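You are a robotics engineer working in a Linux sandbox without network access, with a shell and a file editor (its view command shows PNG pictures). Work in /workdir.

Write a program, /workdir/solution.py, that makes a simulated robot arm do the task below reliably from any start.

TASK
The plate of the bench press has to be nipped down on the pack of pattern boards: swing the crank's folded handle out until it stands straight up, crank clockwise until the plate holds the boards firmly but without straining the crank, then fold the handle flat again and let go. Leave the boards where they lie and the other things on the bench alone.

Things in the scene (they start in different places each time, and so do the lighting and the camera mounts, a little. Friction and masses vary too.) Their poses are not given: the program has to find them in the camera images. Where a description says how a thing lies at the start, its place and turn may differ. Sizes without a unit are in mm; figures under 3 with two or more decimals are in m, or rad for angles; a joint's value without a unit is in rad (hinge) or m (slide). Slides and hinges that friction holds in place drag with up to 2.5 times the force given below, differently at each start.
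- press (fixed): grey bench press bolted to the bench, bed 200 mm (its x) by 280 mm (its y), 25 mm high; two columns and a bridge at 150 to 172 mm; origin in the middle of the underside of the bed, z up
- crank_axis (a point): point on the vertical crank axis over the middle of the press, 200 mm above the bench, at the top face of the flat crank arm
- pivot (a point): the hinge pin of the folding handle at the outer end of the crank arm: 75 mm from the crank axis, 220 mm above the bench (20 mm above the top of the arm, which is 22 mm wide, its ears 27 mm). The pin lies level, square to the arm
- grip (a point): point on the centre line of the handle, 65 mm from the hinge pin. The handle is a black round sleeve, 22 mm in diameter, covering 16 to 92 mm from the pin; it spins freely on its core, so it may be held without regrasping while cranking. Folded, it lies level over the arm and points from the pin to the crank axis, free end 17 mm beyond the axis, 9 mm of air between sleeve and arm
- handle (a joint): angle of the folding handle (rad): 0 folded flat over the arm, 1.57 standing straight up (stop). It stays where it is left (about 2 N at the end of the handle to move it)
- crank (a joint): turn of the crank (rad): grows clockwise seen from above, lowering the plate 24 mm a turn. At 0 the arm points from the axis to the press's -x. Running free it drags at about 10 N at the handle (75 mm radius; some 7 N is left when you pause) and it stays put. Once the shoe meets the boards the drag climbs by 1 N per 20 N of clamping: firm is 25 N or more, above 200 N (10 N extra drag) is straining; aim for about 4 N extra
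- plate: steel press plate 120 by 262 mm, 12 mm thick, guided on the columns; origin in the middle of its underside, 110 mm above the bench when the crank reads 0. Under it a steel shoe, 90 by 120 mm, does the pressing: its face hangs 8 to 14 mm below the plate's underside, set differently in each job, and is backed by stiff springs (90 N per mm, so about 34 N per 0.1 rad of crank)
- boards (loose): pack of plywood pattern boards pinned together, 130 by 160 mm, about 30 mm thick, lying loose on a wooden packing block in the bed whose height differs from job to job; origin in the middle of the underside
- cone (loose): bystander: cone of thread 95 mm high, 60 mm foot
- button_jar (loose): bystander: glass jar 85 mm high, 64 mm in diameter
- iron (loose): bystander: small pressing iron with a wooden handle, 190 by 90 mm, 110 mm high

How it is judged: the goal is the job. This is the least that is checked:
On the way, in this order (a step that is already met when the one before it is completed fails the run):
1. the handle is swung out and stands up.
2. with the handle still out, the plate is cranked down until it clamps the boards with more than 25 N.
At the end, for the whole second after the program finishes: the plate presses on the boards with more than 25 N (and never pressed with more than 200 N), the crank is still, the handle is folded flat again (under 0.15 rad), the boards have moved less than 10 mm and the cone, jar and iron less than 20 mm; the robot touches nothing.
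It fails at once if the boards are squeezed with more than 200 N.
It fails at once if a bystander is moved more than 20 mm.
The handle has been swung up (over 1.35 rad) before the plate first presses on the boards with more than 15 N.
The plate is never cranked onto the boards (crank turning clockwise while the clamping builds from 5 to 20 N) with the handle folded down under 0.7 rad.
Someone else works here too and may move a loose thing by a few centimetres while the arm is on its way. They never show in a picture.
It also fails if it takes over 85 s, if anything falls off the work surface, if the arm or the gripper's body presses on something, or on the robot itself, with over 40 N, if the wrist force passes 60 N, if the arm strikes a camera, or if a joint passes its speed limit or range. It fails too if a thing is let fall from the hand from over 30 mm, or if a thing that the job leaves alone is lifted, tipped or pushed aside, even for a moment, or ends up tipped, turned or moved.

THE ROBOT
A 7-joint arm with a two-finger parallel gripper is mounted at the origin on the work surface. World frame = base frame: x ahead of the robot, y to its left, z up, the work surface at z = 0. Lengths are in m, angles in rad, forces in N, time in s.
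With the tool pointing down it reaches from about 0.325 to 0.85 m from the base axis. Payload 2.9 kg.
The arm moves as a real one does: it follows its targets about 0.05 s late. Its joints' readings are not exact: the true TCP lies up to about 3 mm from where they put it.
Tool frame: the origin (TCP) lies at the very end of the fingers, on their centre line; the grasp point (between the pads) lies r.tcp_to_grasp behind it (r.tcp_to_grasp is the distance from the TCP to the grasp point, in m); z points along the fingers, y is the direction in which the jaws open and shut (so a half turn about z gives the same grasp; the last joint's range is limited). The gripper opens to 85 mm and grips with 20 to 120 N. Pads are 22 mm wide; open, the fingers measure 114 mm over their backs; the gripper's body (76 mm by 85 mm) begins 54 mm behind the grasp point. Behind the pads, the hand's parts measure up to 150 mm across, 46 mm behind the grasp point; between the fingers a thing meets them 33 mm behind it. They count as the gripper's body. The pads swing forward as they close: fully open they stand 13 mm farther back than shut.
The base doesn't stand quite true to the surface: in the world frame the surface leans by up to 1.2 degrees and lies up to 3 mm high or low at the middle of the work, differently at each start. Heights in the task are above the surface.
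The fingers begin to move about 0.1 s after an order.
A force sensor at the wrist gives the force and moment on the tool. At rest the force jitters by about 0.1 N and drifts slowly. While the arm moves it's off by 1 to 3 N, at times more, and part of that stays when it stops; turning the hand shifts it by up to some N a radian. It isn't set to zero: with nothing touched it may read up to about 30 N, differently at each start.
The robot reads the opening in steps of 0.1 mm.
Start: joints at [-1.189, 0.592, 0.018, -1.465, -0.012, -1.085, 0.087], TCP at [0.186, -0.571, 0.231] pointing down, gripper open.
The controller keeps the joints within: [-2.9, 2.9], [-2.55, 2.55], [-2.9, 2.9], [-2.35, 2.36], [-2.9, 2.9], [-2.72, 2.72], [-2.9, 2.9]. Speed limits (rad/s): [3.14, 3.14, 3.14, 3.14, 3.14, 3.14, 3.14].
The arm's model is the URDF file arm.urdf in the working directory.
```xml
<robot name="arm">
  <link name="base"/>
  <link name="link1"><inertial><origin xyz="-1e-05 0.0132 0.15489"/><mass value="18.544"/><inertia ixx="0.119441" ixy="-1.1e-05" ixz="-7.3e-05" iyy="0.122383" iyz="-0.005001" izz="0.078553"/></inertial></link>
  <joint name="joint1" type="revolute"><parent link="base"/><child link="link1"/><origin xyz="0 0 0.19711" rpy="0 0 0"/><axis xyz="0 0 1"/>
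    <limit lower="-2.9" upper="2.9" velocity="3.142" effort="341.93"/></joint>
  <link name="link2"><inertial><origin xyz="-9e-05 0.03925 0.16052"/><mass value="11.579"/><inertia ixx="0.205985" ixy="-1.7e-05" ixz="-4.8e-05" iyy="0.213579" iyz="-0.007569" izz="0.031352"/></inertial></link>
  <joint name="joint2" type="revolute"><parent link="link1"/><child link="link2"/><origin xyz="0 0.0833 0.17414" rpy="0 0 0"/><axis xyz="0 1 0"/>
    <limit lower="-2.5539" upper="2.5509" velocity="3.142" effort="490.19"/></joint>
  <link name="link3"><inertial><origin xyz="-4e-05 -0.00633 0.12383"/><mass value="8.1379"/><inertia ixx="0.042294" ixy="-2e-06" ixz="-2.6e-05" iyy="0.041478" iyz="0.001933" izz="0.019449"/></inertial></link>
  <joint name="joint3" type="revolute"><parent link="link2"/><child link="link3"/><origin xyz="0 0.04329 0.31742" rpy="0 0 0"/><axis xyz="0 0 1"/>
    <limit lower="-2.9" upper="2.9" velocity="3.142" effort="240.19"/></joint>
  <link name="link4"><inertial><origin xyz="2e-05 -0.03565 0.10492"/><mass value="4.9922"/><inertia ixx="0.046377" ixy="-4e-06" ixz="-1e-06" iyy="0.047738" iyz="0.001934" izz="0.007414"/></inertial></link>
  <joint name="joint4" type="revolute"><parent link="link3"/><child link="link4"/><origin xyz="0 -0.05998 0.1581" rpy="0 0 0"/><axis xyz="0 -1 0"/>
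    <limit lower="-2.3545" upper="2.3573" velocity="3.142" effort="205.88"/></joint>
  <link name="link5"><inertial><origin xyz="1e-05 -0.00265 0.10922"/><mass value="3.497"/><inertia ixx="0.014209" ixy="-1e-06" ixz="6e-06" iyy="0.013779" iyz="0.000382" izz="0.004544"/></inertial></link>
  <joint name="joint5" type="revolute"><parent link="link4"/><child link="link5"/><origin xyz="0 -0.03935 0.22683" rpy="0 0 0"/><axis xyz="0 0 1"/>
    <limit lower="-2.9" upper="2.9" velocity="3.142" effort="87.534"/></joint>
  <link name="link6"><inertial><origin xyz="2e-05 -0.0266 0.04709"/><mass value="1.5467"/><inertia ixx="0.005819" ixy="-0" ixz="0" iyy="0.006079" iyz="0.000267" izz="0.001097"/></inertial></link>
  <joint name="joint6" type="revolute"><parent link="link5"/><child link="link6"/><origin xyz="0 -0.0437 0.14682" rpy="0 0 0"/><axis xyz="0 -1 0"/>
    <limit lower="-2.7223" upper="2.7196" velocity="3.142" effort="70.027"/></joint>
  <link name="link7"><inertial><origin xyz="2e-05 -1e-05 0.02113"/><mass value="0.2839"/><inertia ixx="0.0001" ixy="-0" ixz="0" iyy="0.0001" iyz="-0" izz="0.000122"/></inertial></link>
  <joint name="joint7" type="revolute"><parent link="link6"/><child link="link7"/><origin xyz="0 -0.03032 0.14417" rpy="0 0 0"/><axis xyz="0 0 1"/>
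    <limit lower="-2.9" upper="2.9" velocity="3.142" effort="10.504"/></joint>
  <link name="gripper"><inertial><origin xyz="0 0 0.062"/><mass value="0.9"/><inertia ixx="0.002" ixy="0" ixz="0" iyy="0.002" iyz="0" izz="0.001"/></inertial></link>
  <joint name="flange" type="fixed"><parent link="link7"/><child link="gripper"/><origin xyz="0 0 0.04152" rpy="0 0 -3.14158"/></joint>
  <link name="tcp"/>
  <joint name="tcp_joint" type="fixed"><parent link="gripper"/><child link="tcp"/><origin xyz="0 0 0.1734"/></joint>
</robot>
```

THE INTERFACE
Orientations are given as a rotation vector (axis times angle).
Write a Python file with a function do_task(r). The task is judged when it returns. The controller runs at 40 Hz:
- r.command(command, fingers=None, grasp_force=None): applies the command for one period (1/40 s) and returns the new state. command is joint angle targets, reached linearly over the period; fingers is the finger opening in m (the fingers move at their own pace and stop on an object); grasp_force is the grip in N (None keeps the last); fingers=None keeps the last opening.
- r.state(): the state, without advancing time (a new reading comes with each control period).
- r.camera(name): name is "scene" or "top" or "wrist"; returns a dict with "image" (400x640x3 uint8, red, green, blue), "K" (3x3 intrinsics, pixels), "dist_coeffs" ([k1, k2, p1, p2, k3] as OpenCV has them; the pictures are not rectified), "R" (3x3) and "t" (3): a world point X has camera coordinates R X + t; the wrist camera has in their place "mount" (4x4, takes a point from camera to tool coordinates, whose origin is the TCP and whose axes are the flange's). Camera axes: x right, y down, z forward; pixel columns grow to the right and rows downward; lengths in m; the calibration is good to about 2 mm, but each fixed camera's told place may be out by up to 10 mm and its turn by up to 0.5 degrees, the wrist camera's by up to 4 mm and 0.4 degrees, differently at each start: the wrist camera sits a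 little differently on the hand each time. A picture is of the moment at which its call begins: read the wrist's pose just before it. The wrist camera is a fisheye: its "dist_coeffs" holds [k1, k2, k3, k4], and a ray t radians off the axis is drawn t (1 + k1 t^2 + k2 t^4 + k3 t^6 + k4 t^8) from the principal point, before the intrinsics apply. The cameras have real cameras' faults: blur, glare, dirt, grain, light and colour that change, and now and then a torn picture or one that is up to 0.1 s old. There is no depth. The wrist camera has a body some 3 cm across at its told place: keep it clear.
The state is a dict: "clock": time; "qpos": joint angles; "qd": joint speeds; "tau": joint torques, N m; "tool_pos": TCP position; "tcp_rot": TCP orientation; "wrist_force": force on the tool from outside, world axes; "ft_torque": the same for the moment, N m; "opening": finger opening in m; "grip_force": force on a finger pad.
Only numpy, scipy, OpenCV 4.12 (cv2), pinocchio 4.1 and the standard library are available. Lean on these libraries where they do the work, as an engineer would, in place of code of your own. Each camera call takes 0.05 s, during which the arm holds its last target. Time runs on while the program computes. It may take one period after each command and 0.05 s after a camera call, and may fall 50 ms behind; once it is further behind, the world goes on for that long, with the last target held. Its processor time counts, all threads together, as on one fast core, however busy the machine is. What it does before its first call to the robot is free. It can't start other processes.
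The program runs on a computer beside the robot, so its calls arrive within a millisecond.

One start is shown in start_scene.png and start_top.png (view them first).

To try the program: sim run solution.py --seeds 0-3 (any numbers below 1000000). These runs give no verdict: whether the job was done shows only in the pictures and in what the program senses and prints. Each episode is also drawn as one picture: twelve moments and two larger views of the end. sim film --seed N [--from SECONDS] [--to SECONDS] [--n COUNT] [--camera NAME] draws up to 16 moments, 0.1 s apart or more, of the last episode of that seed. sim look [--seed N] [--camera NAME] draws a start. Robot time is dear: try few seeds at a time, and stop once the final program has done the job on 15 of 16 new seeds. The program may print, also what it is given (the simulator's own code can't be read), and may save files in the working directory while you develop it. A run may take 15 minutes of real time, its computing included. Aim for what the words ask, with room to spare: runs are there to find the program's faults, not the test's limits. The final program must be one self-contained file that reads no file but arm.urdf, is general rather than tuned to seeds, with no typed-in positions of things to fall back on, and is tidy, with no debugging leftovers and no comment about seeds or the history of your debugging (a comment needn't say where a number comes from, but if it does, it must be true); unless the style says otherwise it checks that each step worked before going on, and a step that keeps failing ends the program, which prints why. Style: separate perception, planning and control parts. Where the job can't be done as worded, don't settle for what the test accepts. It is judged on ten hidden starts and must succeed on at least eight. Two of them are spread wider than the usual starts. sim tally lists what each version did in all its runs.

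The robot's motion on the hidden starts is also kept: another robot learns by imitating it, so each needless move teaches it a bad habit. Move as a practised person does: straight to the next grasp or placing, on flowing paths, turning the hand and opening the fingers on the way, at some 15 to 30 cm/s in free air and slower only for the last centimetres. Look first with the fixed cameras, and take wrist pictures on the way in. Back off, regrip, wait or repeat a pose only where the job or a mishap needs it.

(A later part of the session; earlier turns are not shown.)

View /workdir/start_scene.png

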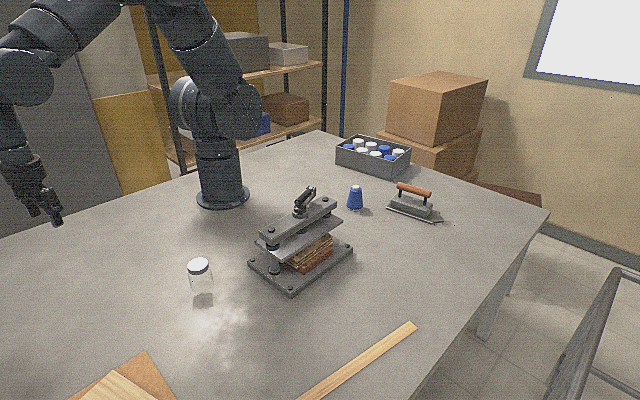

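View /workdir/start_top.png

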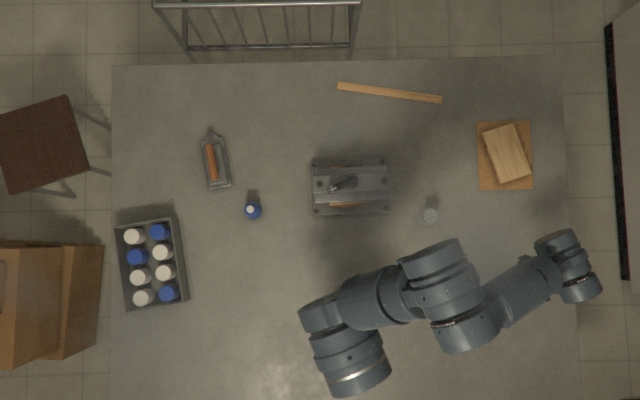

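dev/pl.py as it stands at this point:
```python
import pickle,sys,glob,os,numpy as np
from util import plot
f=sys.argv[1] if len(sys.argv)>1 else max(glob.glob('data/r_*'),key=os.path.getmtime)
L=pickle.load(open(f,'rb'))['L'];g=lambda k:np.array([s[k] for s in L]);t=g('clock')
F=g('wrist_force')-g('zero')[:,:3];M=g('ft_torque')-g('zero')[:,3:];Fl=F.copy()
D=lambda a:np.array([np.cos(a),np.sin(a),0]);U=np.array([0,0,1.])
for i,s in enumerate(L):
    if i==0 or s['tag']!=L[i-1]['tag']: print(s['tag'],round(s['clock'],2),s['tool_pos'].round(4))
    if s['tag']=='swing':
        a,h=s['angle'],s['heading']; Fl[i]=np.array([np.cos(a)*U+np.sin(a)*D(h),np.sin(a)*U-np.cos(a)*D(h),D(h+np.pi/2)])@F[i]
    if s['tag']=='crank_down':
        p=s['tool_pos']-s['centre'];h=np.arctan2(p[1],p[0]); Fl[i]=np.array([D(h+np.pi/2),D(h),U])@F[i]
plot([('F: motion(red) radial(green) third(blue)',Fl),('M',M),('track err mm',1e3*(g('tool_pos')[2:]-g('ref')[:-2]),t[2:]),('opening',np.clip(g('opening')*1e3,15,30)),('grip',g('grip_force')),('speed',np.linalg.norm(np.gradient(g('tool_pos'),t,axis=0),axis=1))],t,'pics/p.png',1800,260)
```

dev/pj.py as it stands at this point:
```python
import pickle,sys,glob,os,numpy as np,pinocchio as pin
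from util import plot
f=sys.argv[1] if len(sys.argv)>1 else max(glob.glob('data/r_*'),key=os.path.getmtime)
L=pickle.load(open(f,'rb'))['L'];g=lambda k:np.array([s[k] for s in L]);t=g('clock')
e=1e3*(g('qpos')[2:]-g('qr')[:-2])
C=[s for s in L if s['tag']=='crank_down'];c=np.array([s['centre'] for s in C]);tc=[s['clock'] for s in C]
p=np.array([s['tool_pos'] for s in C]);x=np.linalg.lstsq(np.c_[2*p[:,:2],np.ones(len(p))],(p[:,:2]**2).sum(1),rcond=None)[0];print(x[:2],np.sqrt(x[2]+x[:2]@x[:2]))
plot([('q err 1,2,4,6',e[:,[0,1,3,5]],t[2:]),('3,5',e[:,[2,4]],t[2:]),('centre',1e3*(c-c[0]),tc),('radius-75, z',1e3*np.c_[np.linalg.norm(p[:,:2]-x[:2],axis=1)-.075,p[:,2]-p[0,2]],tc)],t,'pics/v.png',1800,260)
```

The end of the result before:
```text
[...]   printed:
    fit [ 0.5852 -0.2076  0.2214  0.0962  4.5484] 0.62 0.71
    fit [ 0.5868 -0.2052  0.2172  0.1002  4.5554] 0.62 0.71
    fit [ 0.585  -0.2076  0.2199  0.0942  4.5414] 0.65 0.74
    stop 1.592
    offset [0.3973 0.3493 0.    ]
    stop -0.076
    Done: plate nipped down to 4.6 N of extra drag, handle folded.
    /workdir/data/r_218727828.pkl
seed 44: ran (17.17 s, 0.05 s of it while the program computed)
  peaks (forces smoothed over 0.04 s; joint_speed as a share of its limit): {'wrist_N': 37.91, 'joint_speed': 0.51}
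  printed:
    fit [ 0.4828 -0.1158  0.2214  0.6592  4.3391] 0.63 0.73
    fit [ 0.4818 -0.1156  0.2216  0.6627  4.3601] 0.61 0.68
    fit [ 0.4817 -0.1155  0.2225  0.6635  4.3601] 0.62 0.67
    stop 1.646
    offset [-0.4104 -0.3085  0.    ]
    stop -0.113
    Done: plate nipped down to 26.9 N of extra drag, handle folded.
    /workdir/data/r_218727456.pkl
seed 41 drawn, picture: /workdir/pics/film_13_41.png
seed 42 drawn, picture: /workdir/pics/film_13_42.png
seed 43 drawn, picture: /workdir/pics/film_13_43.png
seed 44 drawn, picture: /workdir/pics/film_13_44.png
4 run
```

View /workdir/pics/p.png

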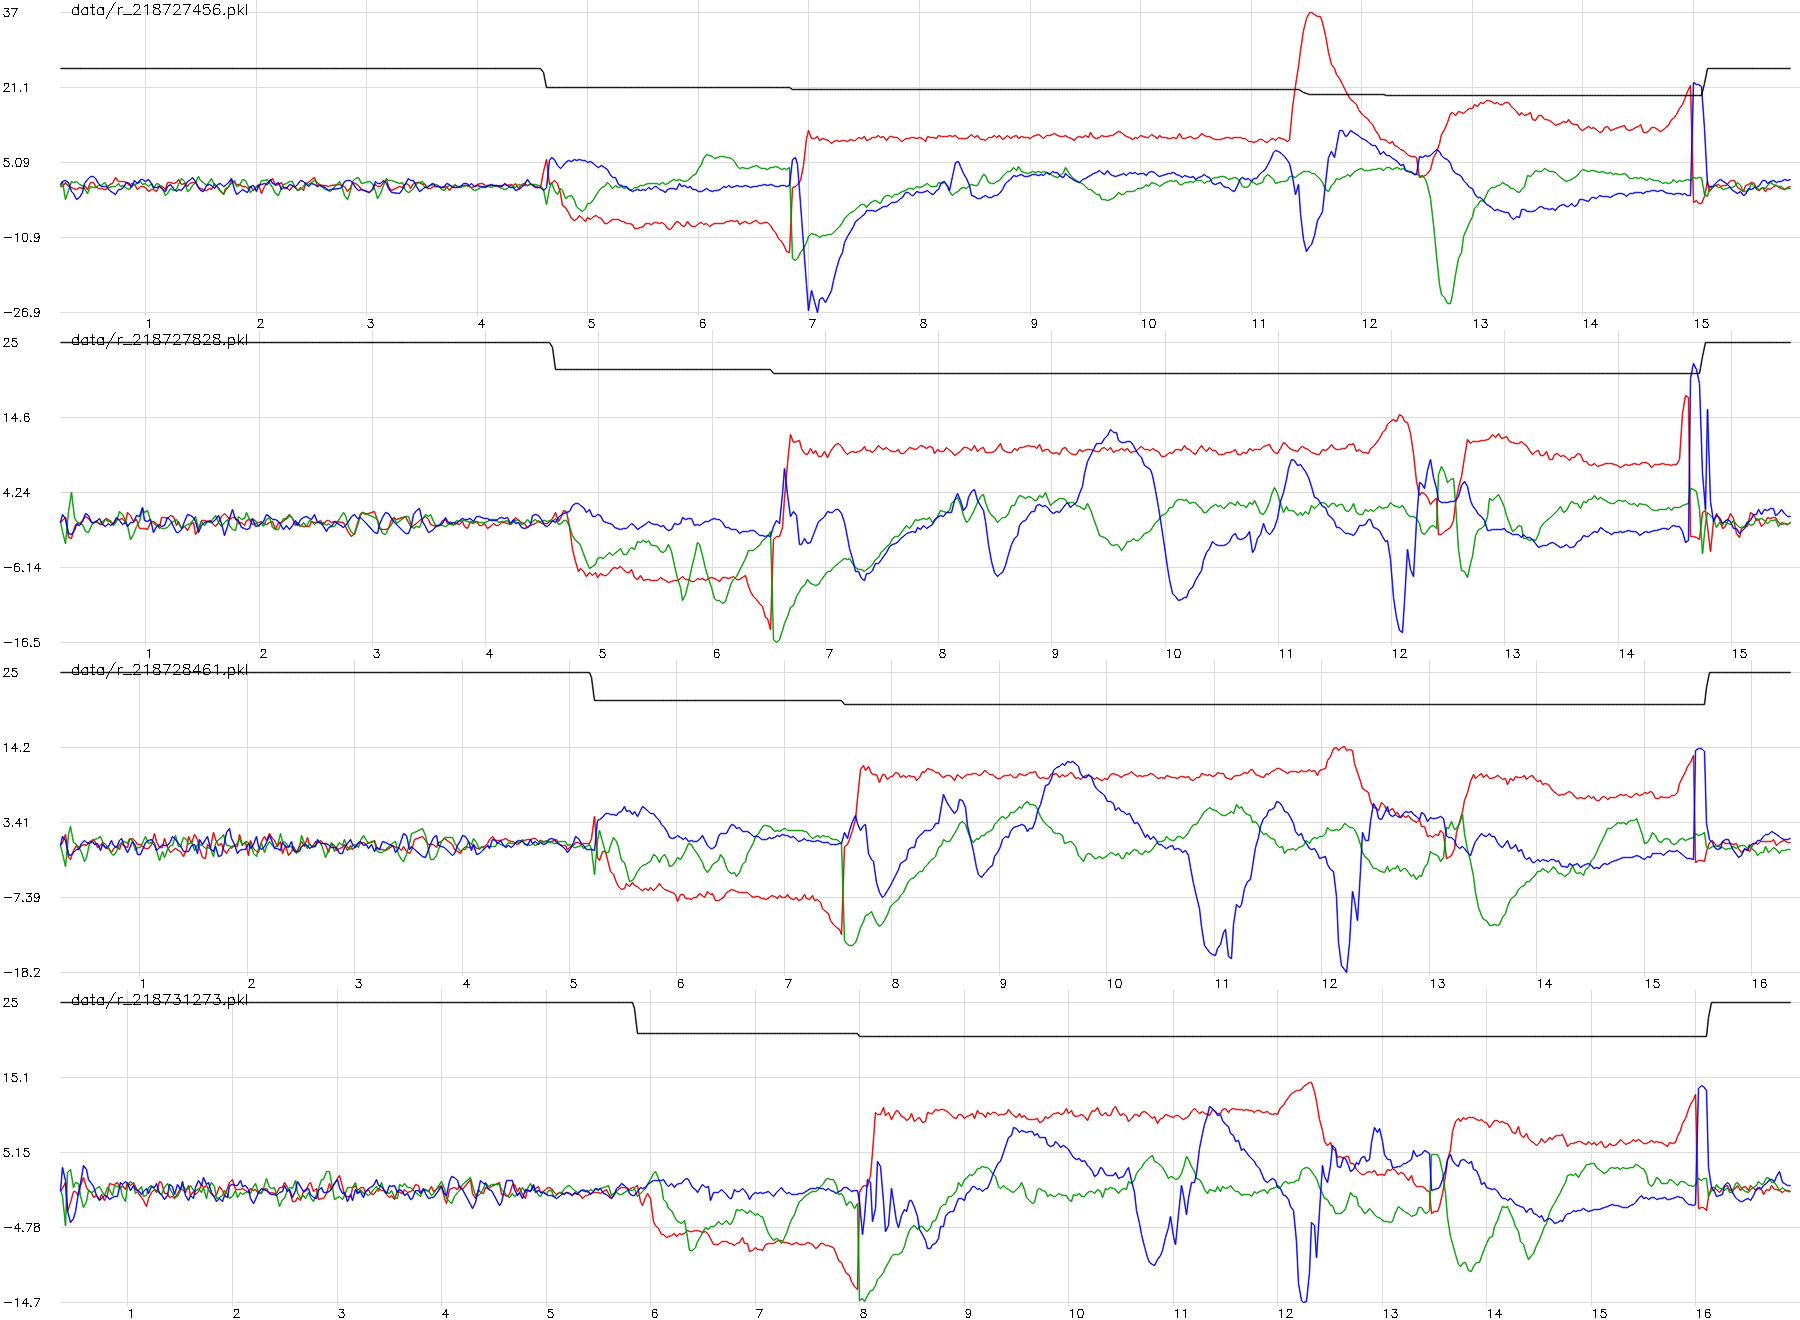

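```bash
cd /workdir; sed -i "s/'let_go'/'glide'/" dev/pm.py; python3 dev/pm.py 4; sim film --seed 44 --from 10.8 --to 12 --n 4 --camera scene; python3 - <<'E'
import pickle,numpy as np,cv2
np.set_printoptions(precision=3,suppress=True,linewidth=200)
d=pickle.load(open('data/r_218727456.pkl','rb'))
for s in d['L']:
    if 11.2<s['clock']<11.75: print(round(s['clock'],3),s['tag'],s['tool_pos']*1e3,s['ref']*1e3,s['wrist_force']-s['zero'][:3],s['ft_torque']-s['zero'][3:],s['qpos'])
ims=[cv2.resize(c['image'][...,::-1],None,fx=1.5,fy=1.5) for n,s,c in d['V'] if n=='wrist'][:2]
ims+=[cv2.resize(cv2.imread('looks/top_44.png')[160:260,290:450],None,fx=6,fy=6,interpolation=cv2.INTER_CUBIC)]
import subprocess
p=subprocess.check_output('sim look --seed 44 --camera scene'.split()).split()[1].decode()
ims+=[cv2.resize(cv2.imread(p)[170:320,150:390],None,fx=4,fy=4,interpolation=cv2.INTER_CUBIC)]
cv2.imwrite('pics/v.png',np.vstack([np.hstack(ims[:2]),np.hstack(ims[2:])]))
E
```

View /workdir/pics/film_13_44.png

View /workdir/pics/v.png

```text
218727456 drag 10.1 ripple +1.1 onset 5.21 slope 359 clamp 25 N | z pinch 208.0 crank 290.4 fold 203.0 | r pinch 10.1 fold 12.4 | peak 39 [ 483.3 -116.9]
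218727828 drag 10.2 ripple +0.8 onset 6.14 slope 17 clamp 93 N | z pinch 206.8 crank 287.6 fold 204.0 | r pinch 6.7 fold 8.8 | peak 23 [ 585.9 -204.7]
218728461 drag 10.5 ripple +0.9 onset 5.11 slope 18 clamp 86 N | z pinch 206.7 crank 291.4 fold 204.7 | r pinch 11.3 fold 13.8 | peak 23 [696.2 -55.1]
218731273 drag 10.5 ripple +0.7 onset 4.61 slope 13 clamp 92 N | z pinch 207.0 crank 288.8 fold 201.5 | r pinch 9.3 fold 13.2 | peak 21 [665.8 185.8]
picture: /workdir/pics/part_1_44.png
11.225 crank_down [ 541.108 -164.745  291.762] [ 535.03  -168.71   289.356] [6.58  7.053 7.582] [ 1.627 -1.905  0.026] [-0.215  0.474  0.001 -1.491  0.002 -1.173 -1.434]
11.25 crank_down [ 539.666 -166.422  291.776] [ 533.397 -170.247  289.451] [7.375 7.145 7.331] [ 1.56  -2.005  0.017] [-0.218  0.472  0.001 -1.494  0.002 -1.171 -1.437]
11.275 crank_down [ 538.146 -168.065  291.795] [ 531.721 -171.739  289.543] [7.489 6.806 6.887] [ 1.471 -2.105  0.008] [-0.222  0.47   0.001 -1.497  0.002 -1.17  -1.441]
11.3 crank_down [ 536.542 -169.68   291.815] [ 530.003 -173.18   289.629] [7.662 6.44  6.345] [ 1.38  -2.194  0.012] [-0.225  0.468  0.001 -1.5    0.002 -1.169 -1.444]
11.325 crank_down [ 534.87  -171.263  291.847] [ 528.243 -174.57   289.708] [7.647 5.548 5.341] [ 1.267 -2.269  0.015] [-0.228  0.466  0.001 -1.503  0.002 -1.168 -1.447]
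11.35 crank_down [ 533.154 -172.786  291.877] [ 526.447 -175.912  289.775] [8.623 5.066 4.766] [ 1.168 -2.331  0.012] [-0.232  0.464  0.001 -1.507  0.002 -1.166 -1.451]
11.375 crank_down [ 532.126 -173.902  291.894] [ 524.623 -177.213  289.834] [13.995  9.34   1.956] [ 2.083 -3.705  0.019] [-0.235  0.461  0.001 -1.511  0.003 -1.163 -1.454]
11.4 crank_down [ 531.461 -174.595  291.957] [ 522.757 -178.454  289.859] [17.634 12.31  -1.842] [ 2.668 -4.452  0.019] [-0.238  0.459  0.002 -1.514  0.004 -1.16  -1.457]
11.425 crank_down [ 530.809 -175.061  291.909] [ 521.654 -179.186  289.836] [21.242 14.173  0.374] [ 2.951 -5.066  0.015] [-0.24   0.456  0.003 -1.518  0.004 -1.157 -1.46 ]
11.45 crank_down [ 530.182 -175.594  292.034] [ 520.833 -179.751  289.841] [24.209 16.064 -5.948] [ 3.317 -5.825  0.017] [-0.242  0.454  0.003 -1.521  0.005 -1.154 -1.462]
11.475 crank_down [ 529.582 -176.153  292.162] [ 520.294 -180.15   289.766] [ 28.021  18.03  -11.384] [ 3.917 -6.793  0.024] [-0.244  0.451  0.003 -1.525  0.005 -1.151 -1.464]
11.5 crank_down [ 529.165 -176.519  292.2  ] [ 520.047 -180.398  289.624] [ 30.111  19.236 -13.935] [ 4.273 -7.404  0.025] [-0.245  0.45   0.004 -1.527  0.006 -1.149 -1.465]
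11.525 crank_down [ 529.042 -176.572  292.212] [ 520.097 -180.488  289.45 ] [ 31.177  20.177 -12.846] [ 4.459 -7.559  0.029] [-0.246  0.449  0.004 -1.528  0.006 -1.148 -1.466]
11.55 crank_down [ 529.06  -176.496  292.227] [ 520.154 -180.569  289.289] [ 31.014  20.427 -12.52 ] [ 4.465 -7.542  0.043] [-0.246  0.449  0.004 -1.529  0.006 -1.147 -1.467]
11.575 square_up [ 529.148 -176.441  292.192] [ 520.851 -180.108  289.133] [ 30.416  20.171 -10.505] [ 4.442 -7.386  0.042] [-0.245  0.449  0.004 -1.528  0.006 -1.147 -1.467]
11.6 square_up [ 529.197 -176.476  292.128] [ 521.533 -179.652  289.001] [29.835 20.434 -7.436] [ 4.497 -7.3    0.055] [-0.246  0.449  0.004 -1.528  0.006 -1.147 -1.468]
11.625 square_up [ 529.181 -176.602  292.098] [ 522.202 -179.188  288.908] [29.433 20.892 -6.306] [ 4.641 -7.248  0.048] [-0.245  0.449  0.004 -1.528  0.006 -1.148 -1.471]
11.65 square_up [ 529.339 -176.64   292.07 ] [ 522.86  -178.713  288.83 ] [27.94 20.64 -5.35] [ 4.779 -6.883  0.062] [-0.245  0.45   0.003 -1.527  0.006 -1.148 -1.477]
11.675 square_up [ 529.833 -176.349  291.996] [ 523.484 -178.242  288.763] [24.614 20.384  0.442] [ 4.681 -6.081  0.064] [-0.244  0.451  0.003 -1.525  0.006 -1.149 -1.486]
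11.7 square_up [ 530.412 -175.873  291.925] [ 524.033 -177.775  288.768] [21.458 18.725  6.108] [ 4.292 -5.161  0.067] [-0.242  0.452  0.003 -1.524  0.005 -1.15  -1.498]
11.725 square_up [ 530.712 -175.44   291.931] [ 524.509 -177.345  288.845] [20.058 16.205  7.343] [ 3.799 -4.844  0.065] [-0.241  0.453  0.003 -1.522  0.004 -1.151 -1.513]
```

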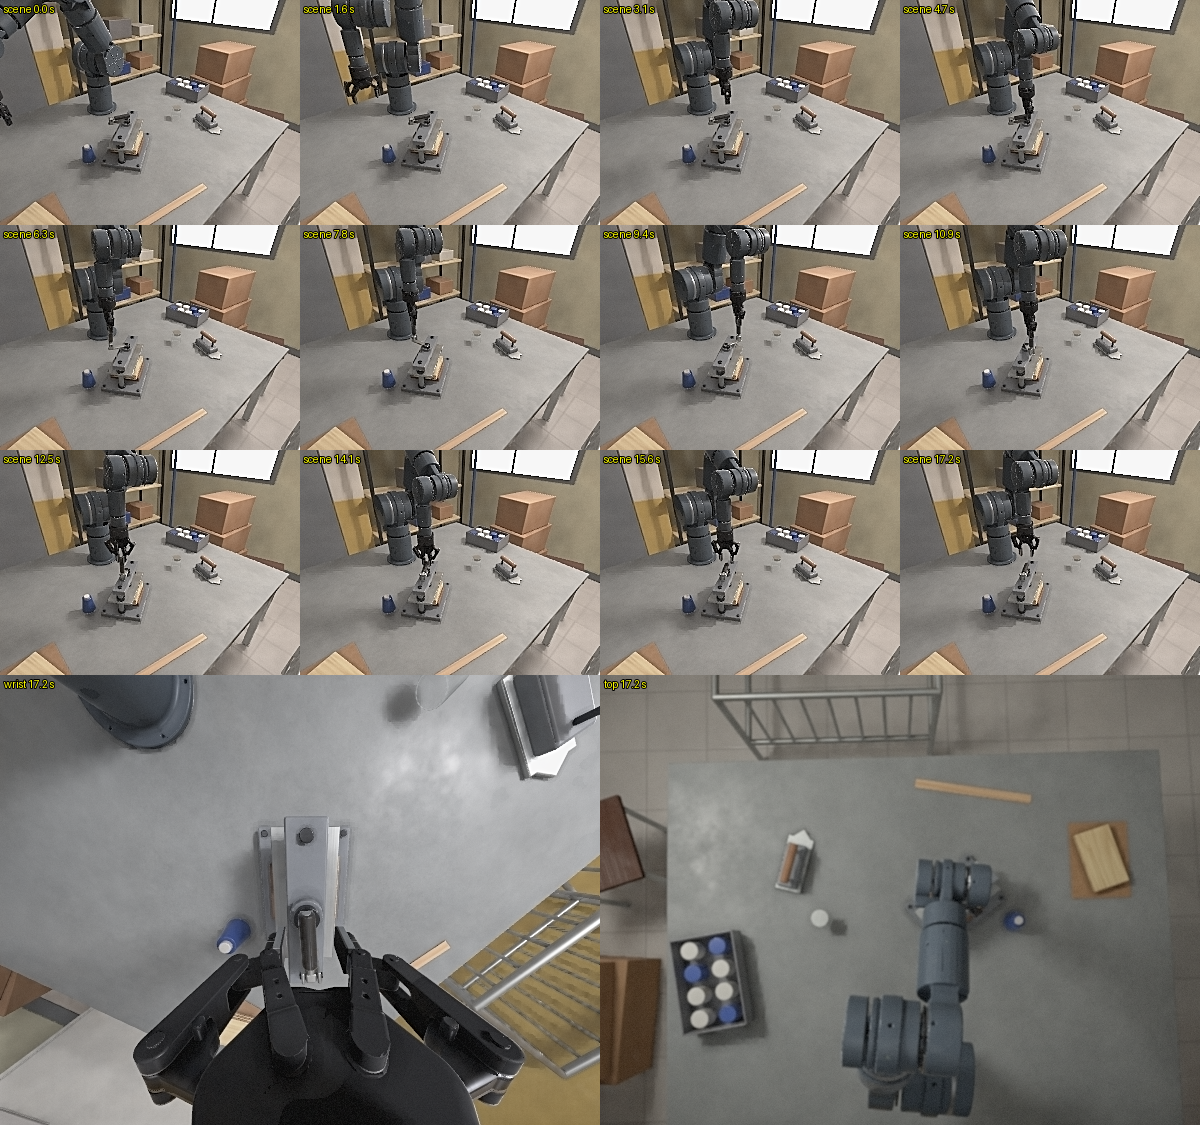

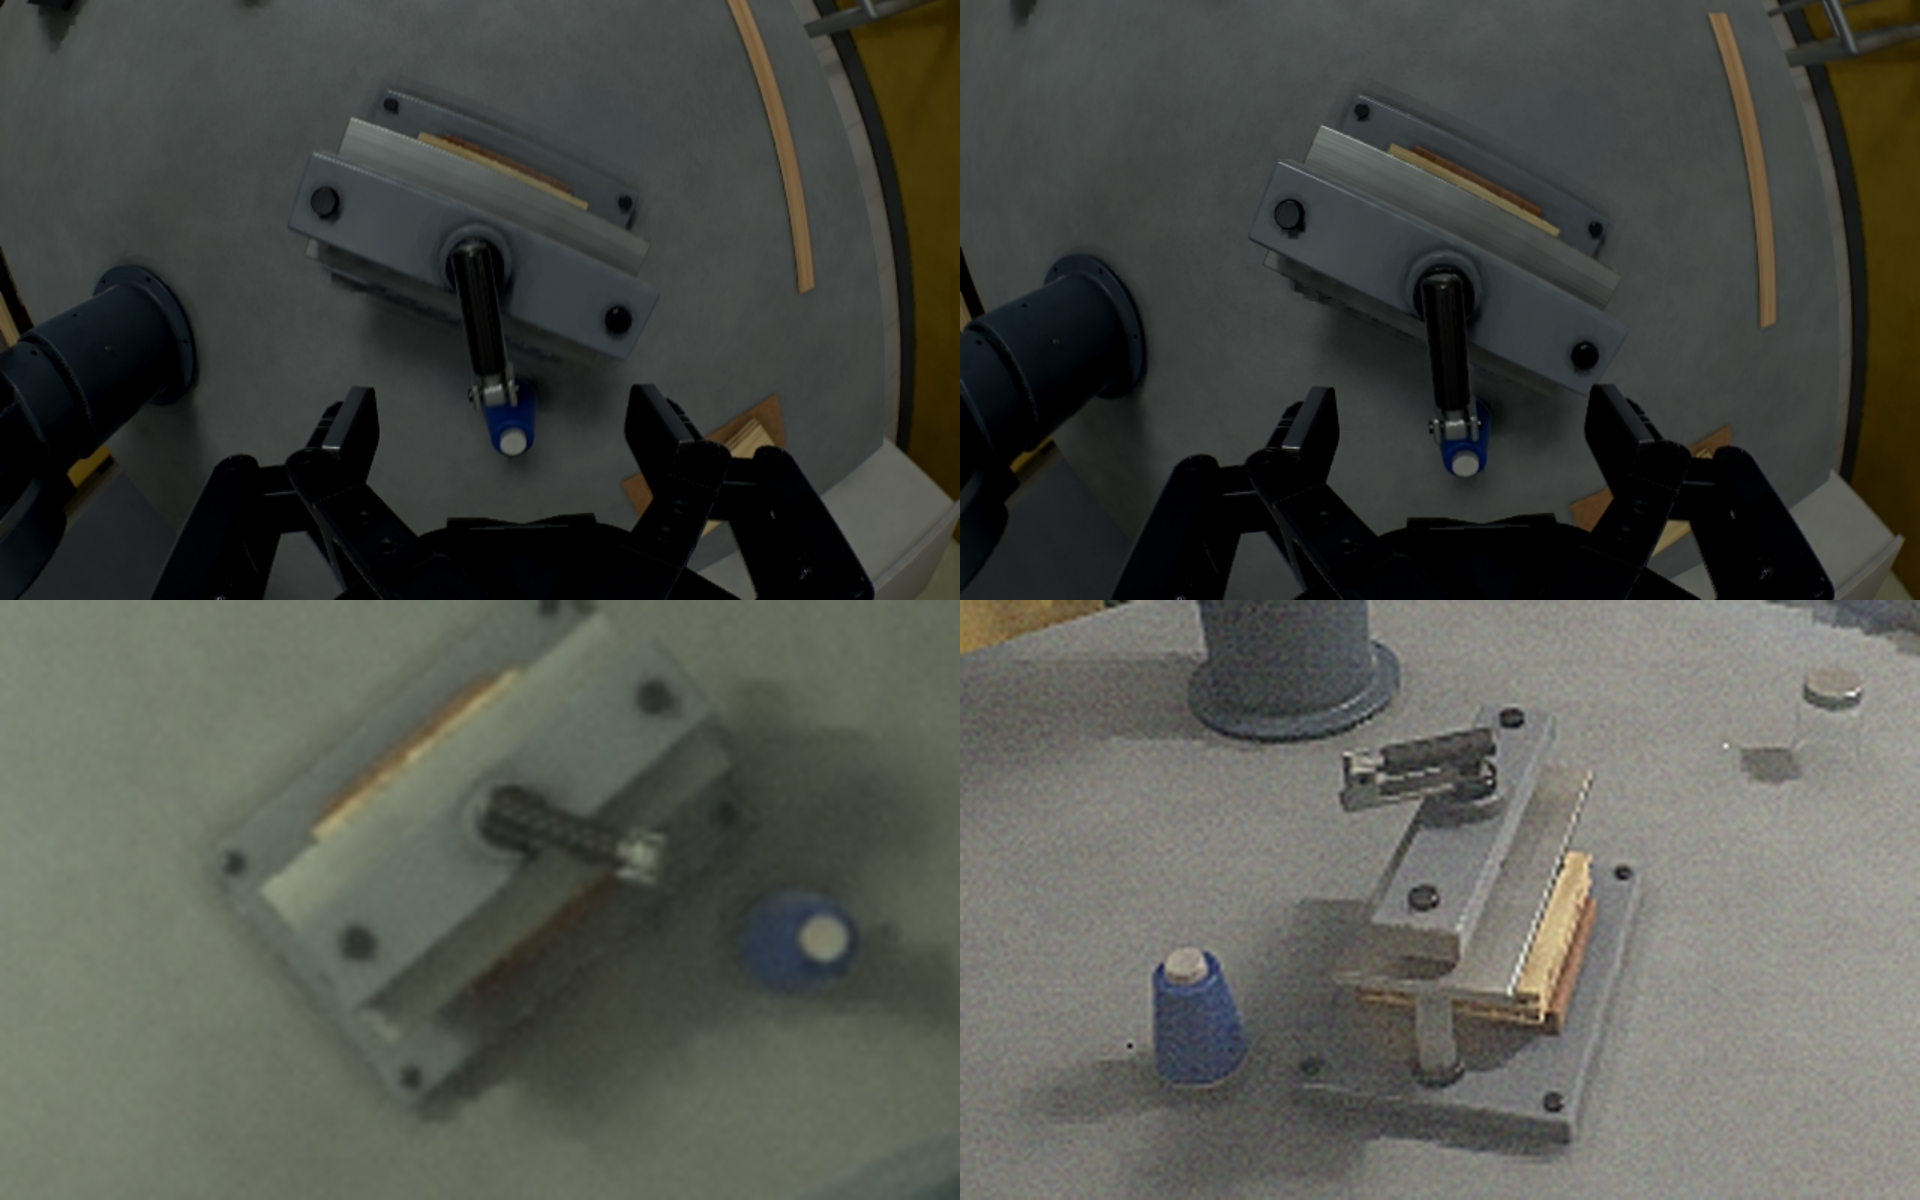

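```bash
cd /workdir; cat > dev/probe.py <<'E'

def crank_down(arm, handle, gauge):
    h0=handle.heading; centre = arm.position - CRANK_RADIUS * direction(handle.heading)
    for goal,speed in ((4.9,1.2),(6.6,.3),(4.8,.5),(6.6,.3)):
        start=handle.heading; progress=Progress(5.); dist=goal-(h0-start); sg=np.sign(dist)
        while progress.advance(speed,abs(dist)):
            handle.heading=start-sg*progress.done
            out = direction(heading_of(arm.state["tool_pos"] - centre)); ahead = np.cross(out, UP)
            centre = centre + arm.give_way(out, wanted=-3.0) + arm.give_way(UP)
            arm.step(centre + CRANK_RADIUS * direction(handle.heading), grip=45)
            if -arm.steady_force@ahead>16: break
        print(h0-handle.heading)
        for _ in range(4): arm.robot.camera('scene')
    raise StepFailed('probe')
E
cat solution.py dev/probe.py dev/wrap.py > dev/probed.py; sim run dev/probed.py --seeds 44; python3 dev/pl.py
```

View /workdir/pics/p.png

```text
seed 44: ran (14.84 s, 0.09 s of it while the program computed)
  peaks (forces smoothed over 0.04 s; joint_speed as a share of its limit): {'wrist_N': 29.04, 'joint_speed': 0.37}
  printed:
    fit [ 0.4828 -0.1156  0.2218  0.6592  4.3426] 0.63 0.72
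    fit [ 0.4818 -0.1162  0.2212  0.6612  4.3566] 0.61 0.7
    fit [ 0.4817 -0.1155  0.2221  0.6642  4.3636] 0.61 0.66
    stop 1.65
    4.9
    5.344375
    5.3412500000000005
    5.344375
    Stopped: probe.
    /workdir/data/r_218889786.pkl
seed 44 drawn, picture: /workdir/pics/film_14_44.png
1 run
approach 0.27 [ 0.1866 -0.5691  0.2251]
pinch 4.42 [ 0.4845 -0.1068  0.2069]
swing 4.69 [ 0.4864 -0.1073  0.2081]
crank_down 6.92 [ 0.4572 -0.1895  0.2914]
```

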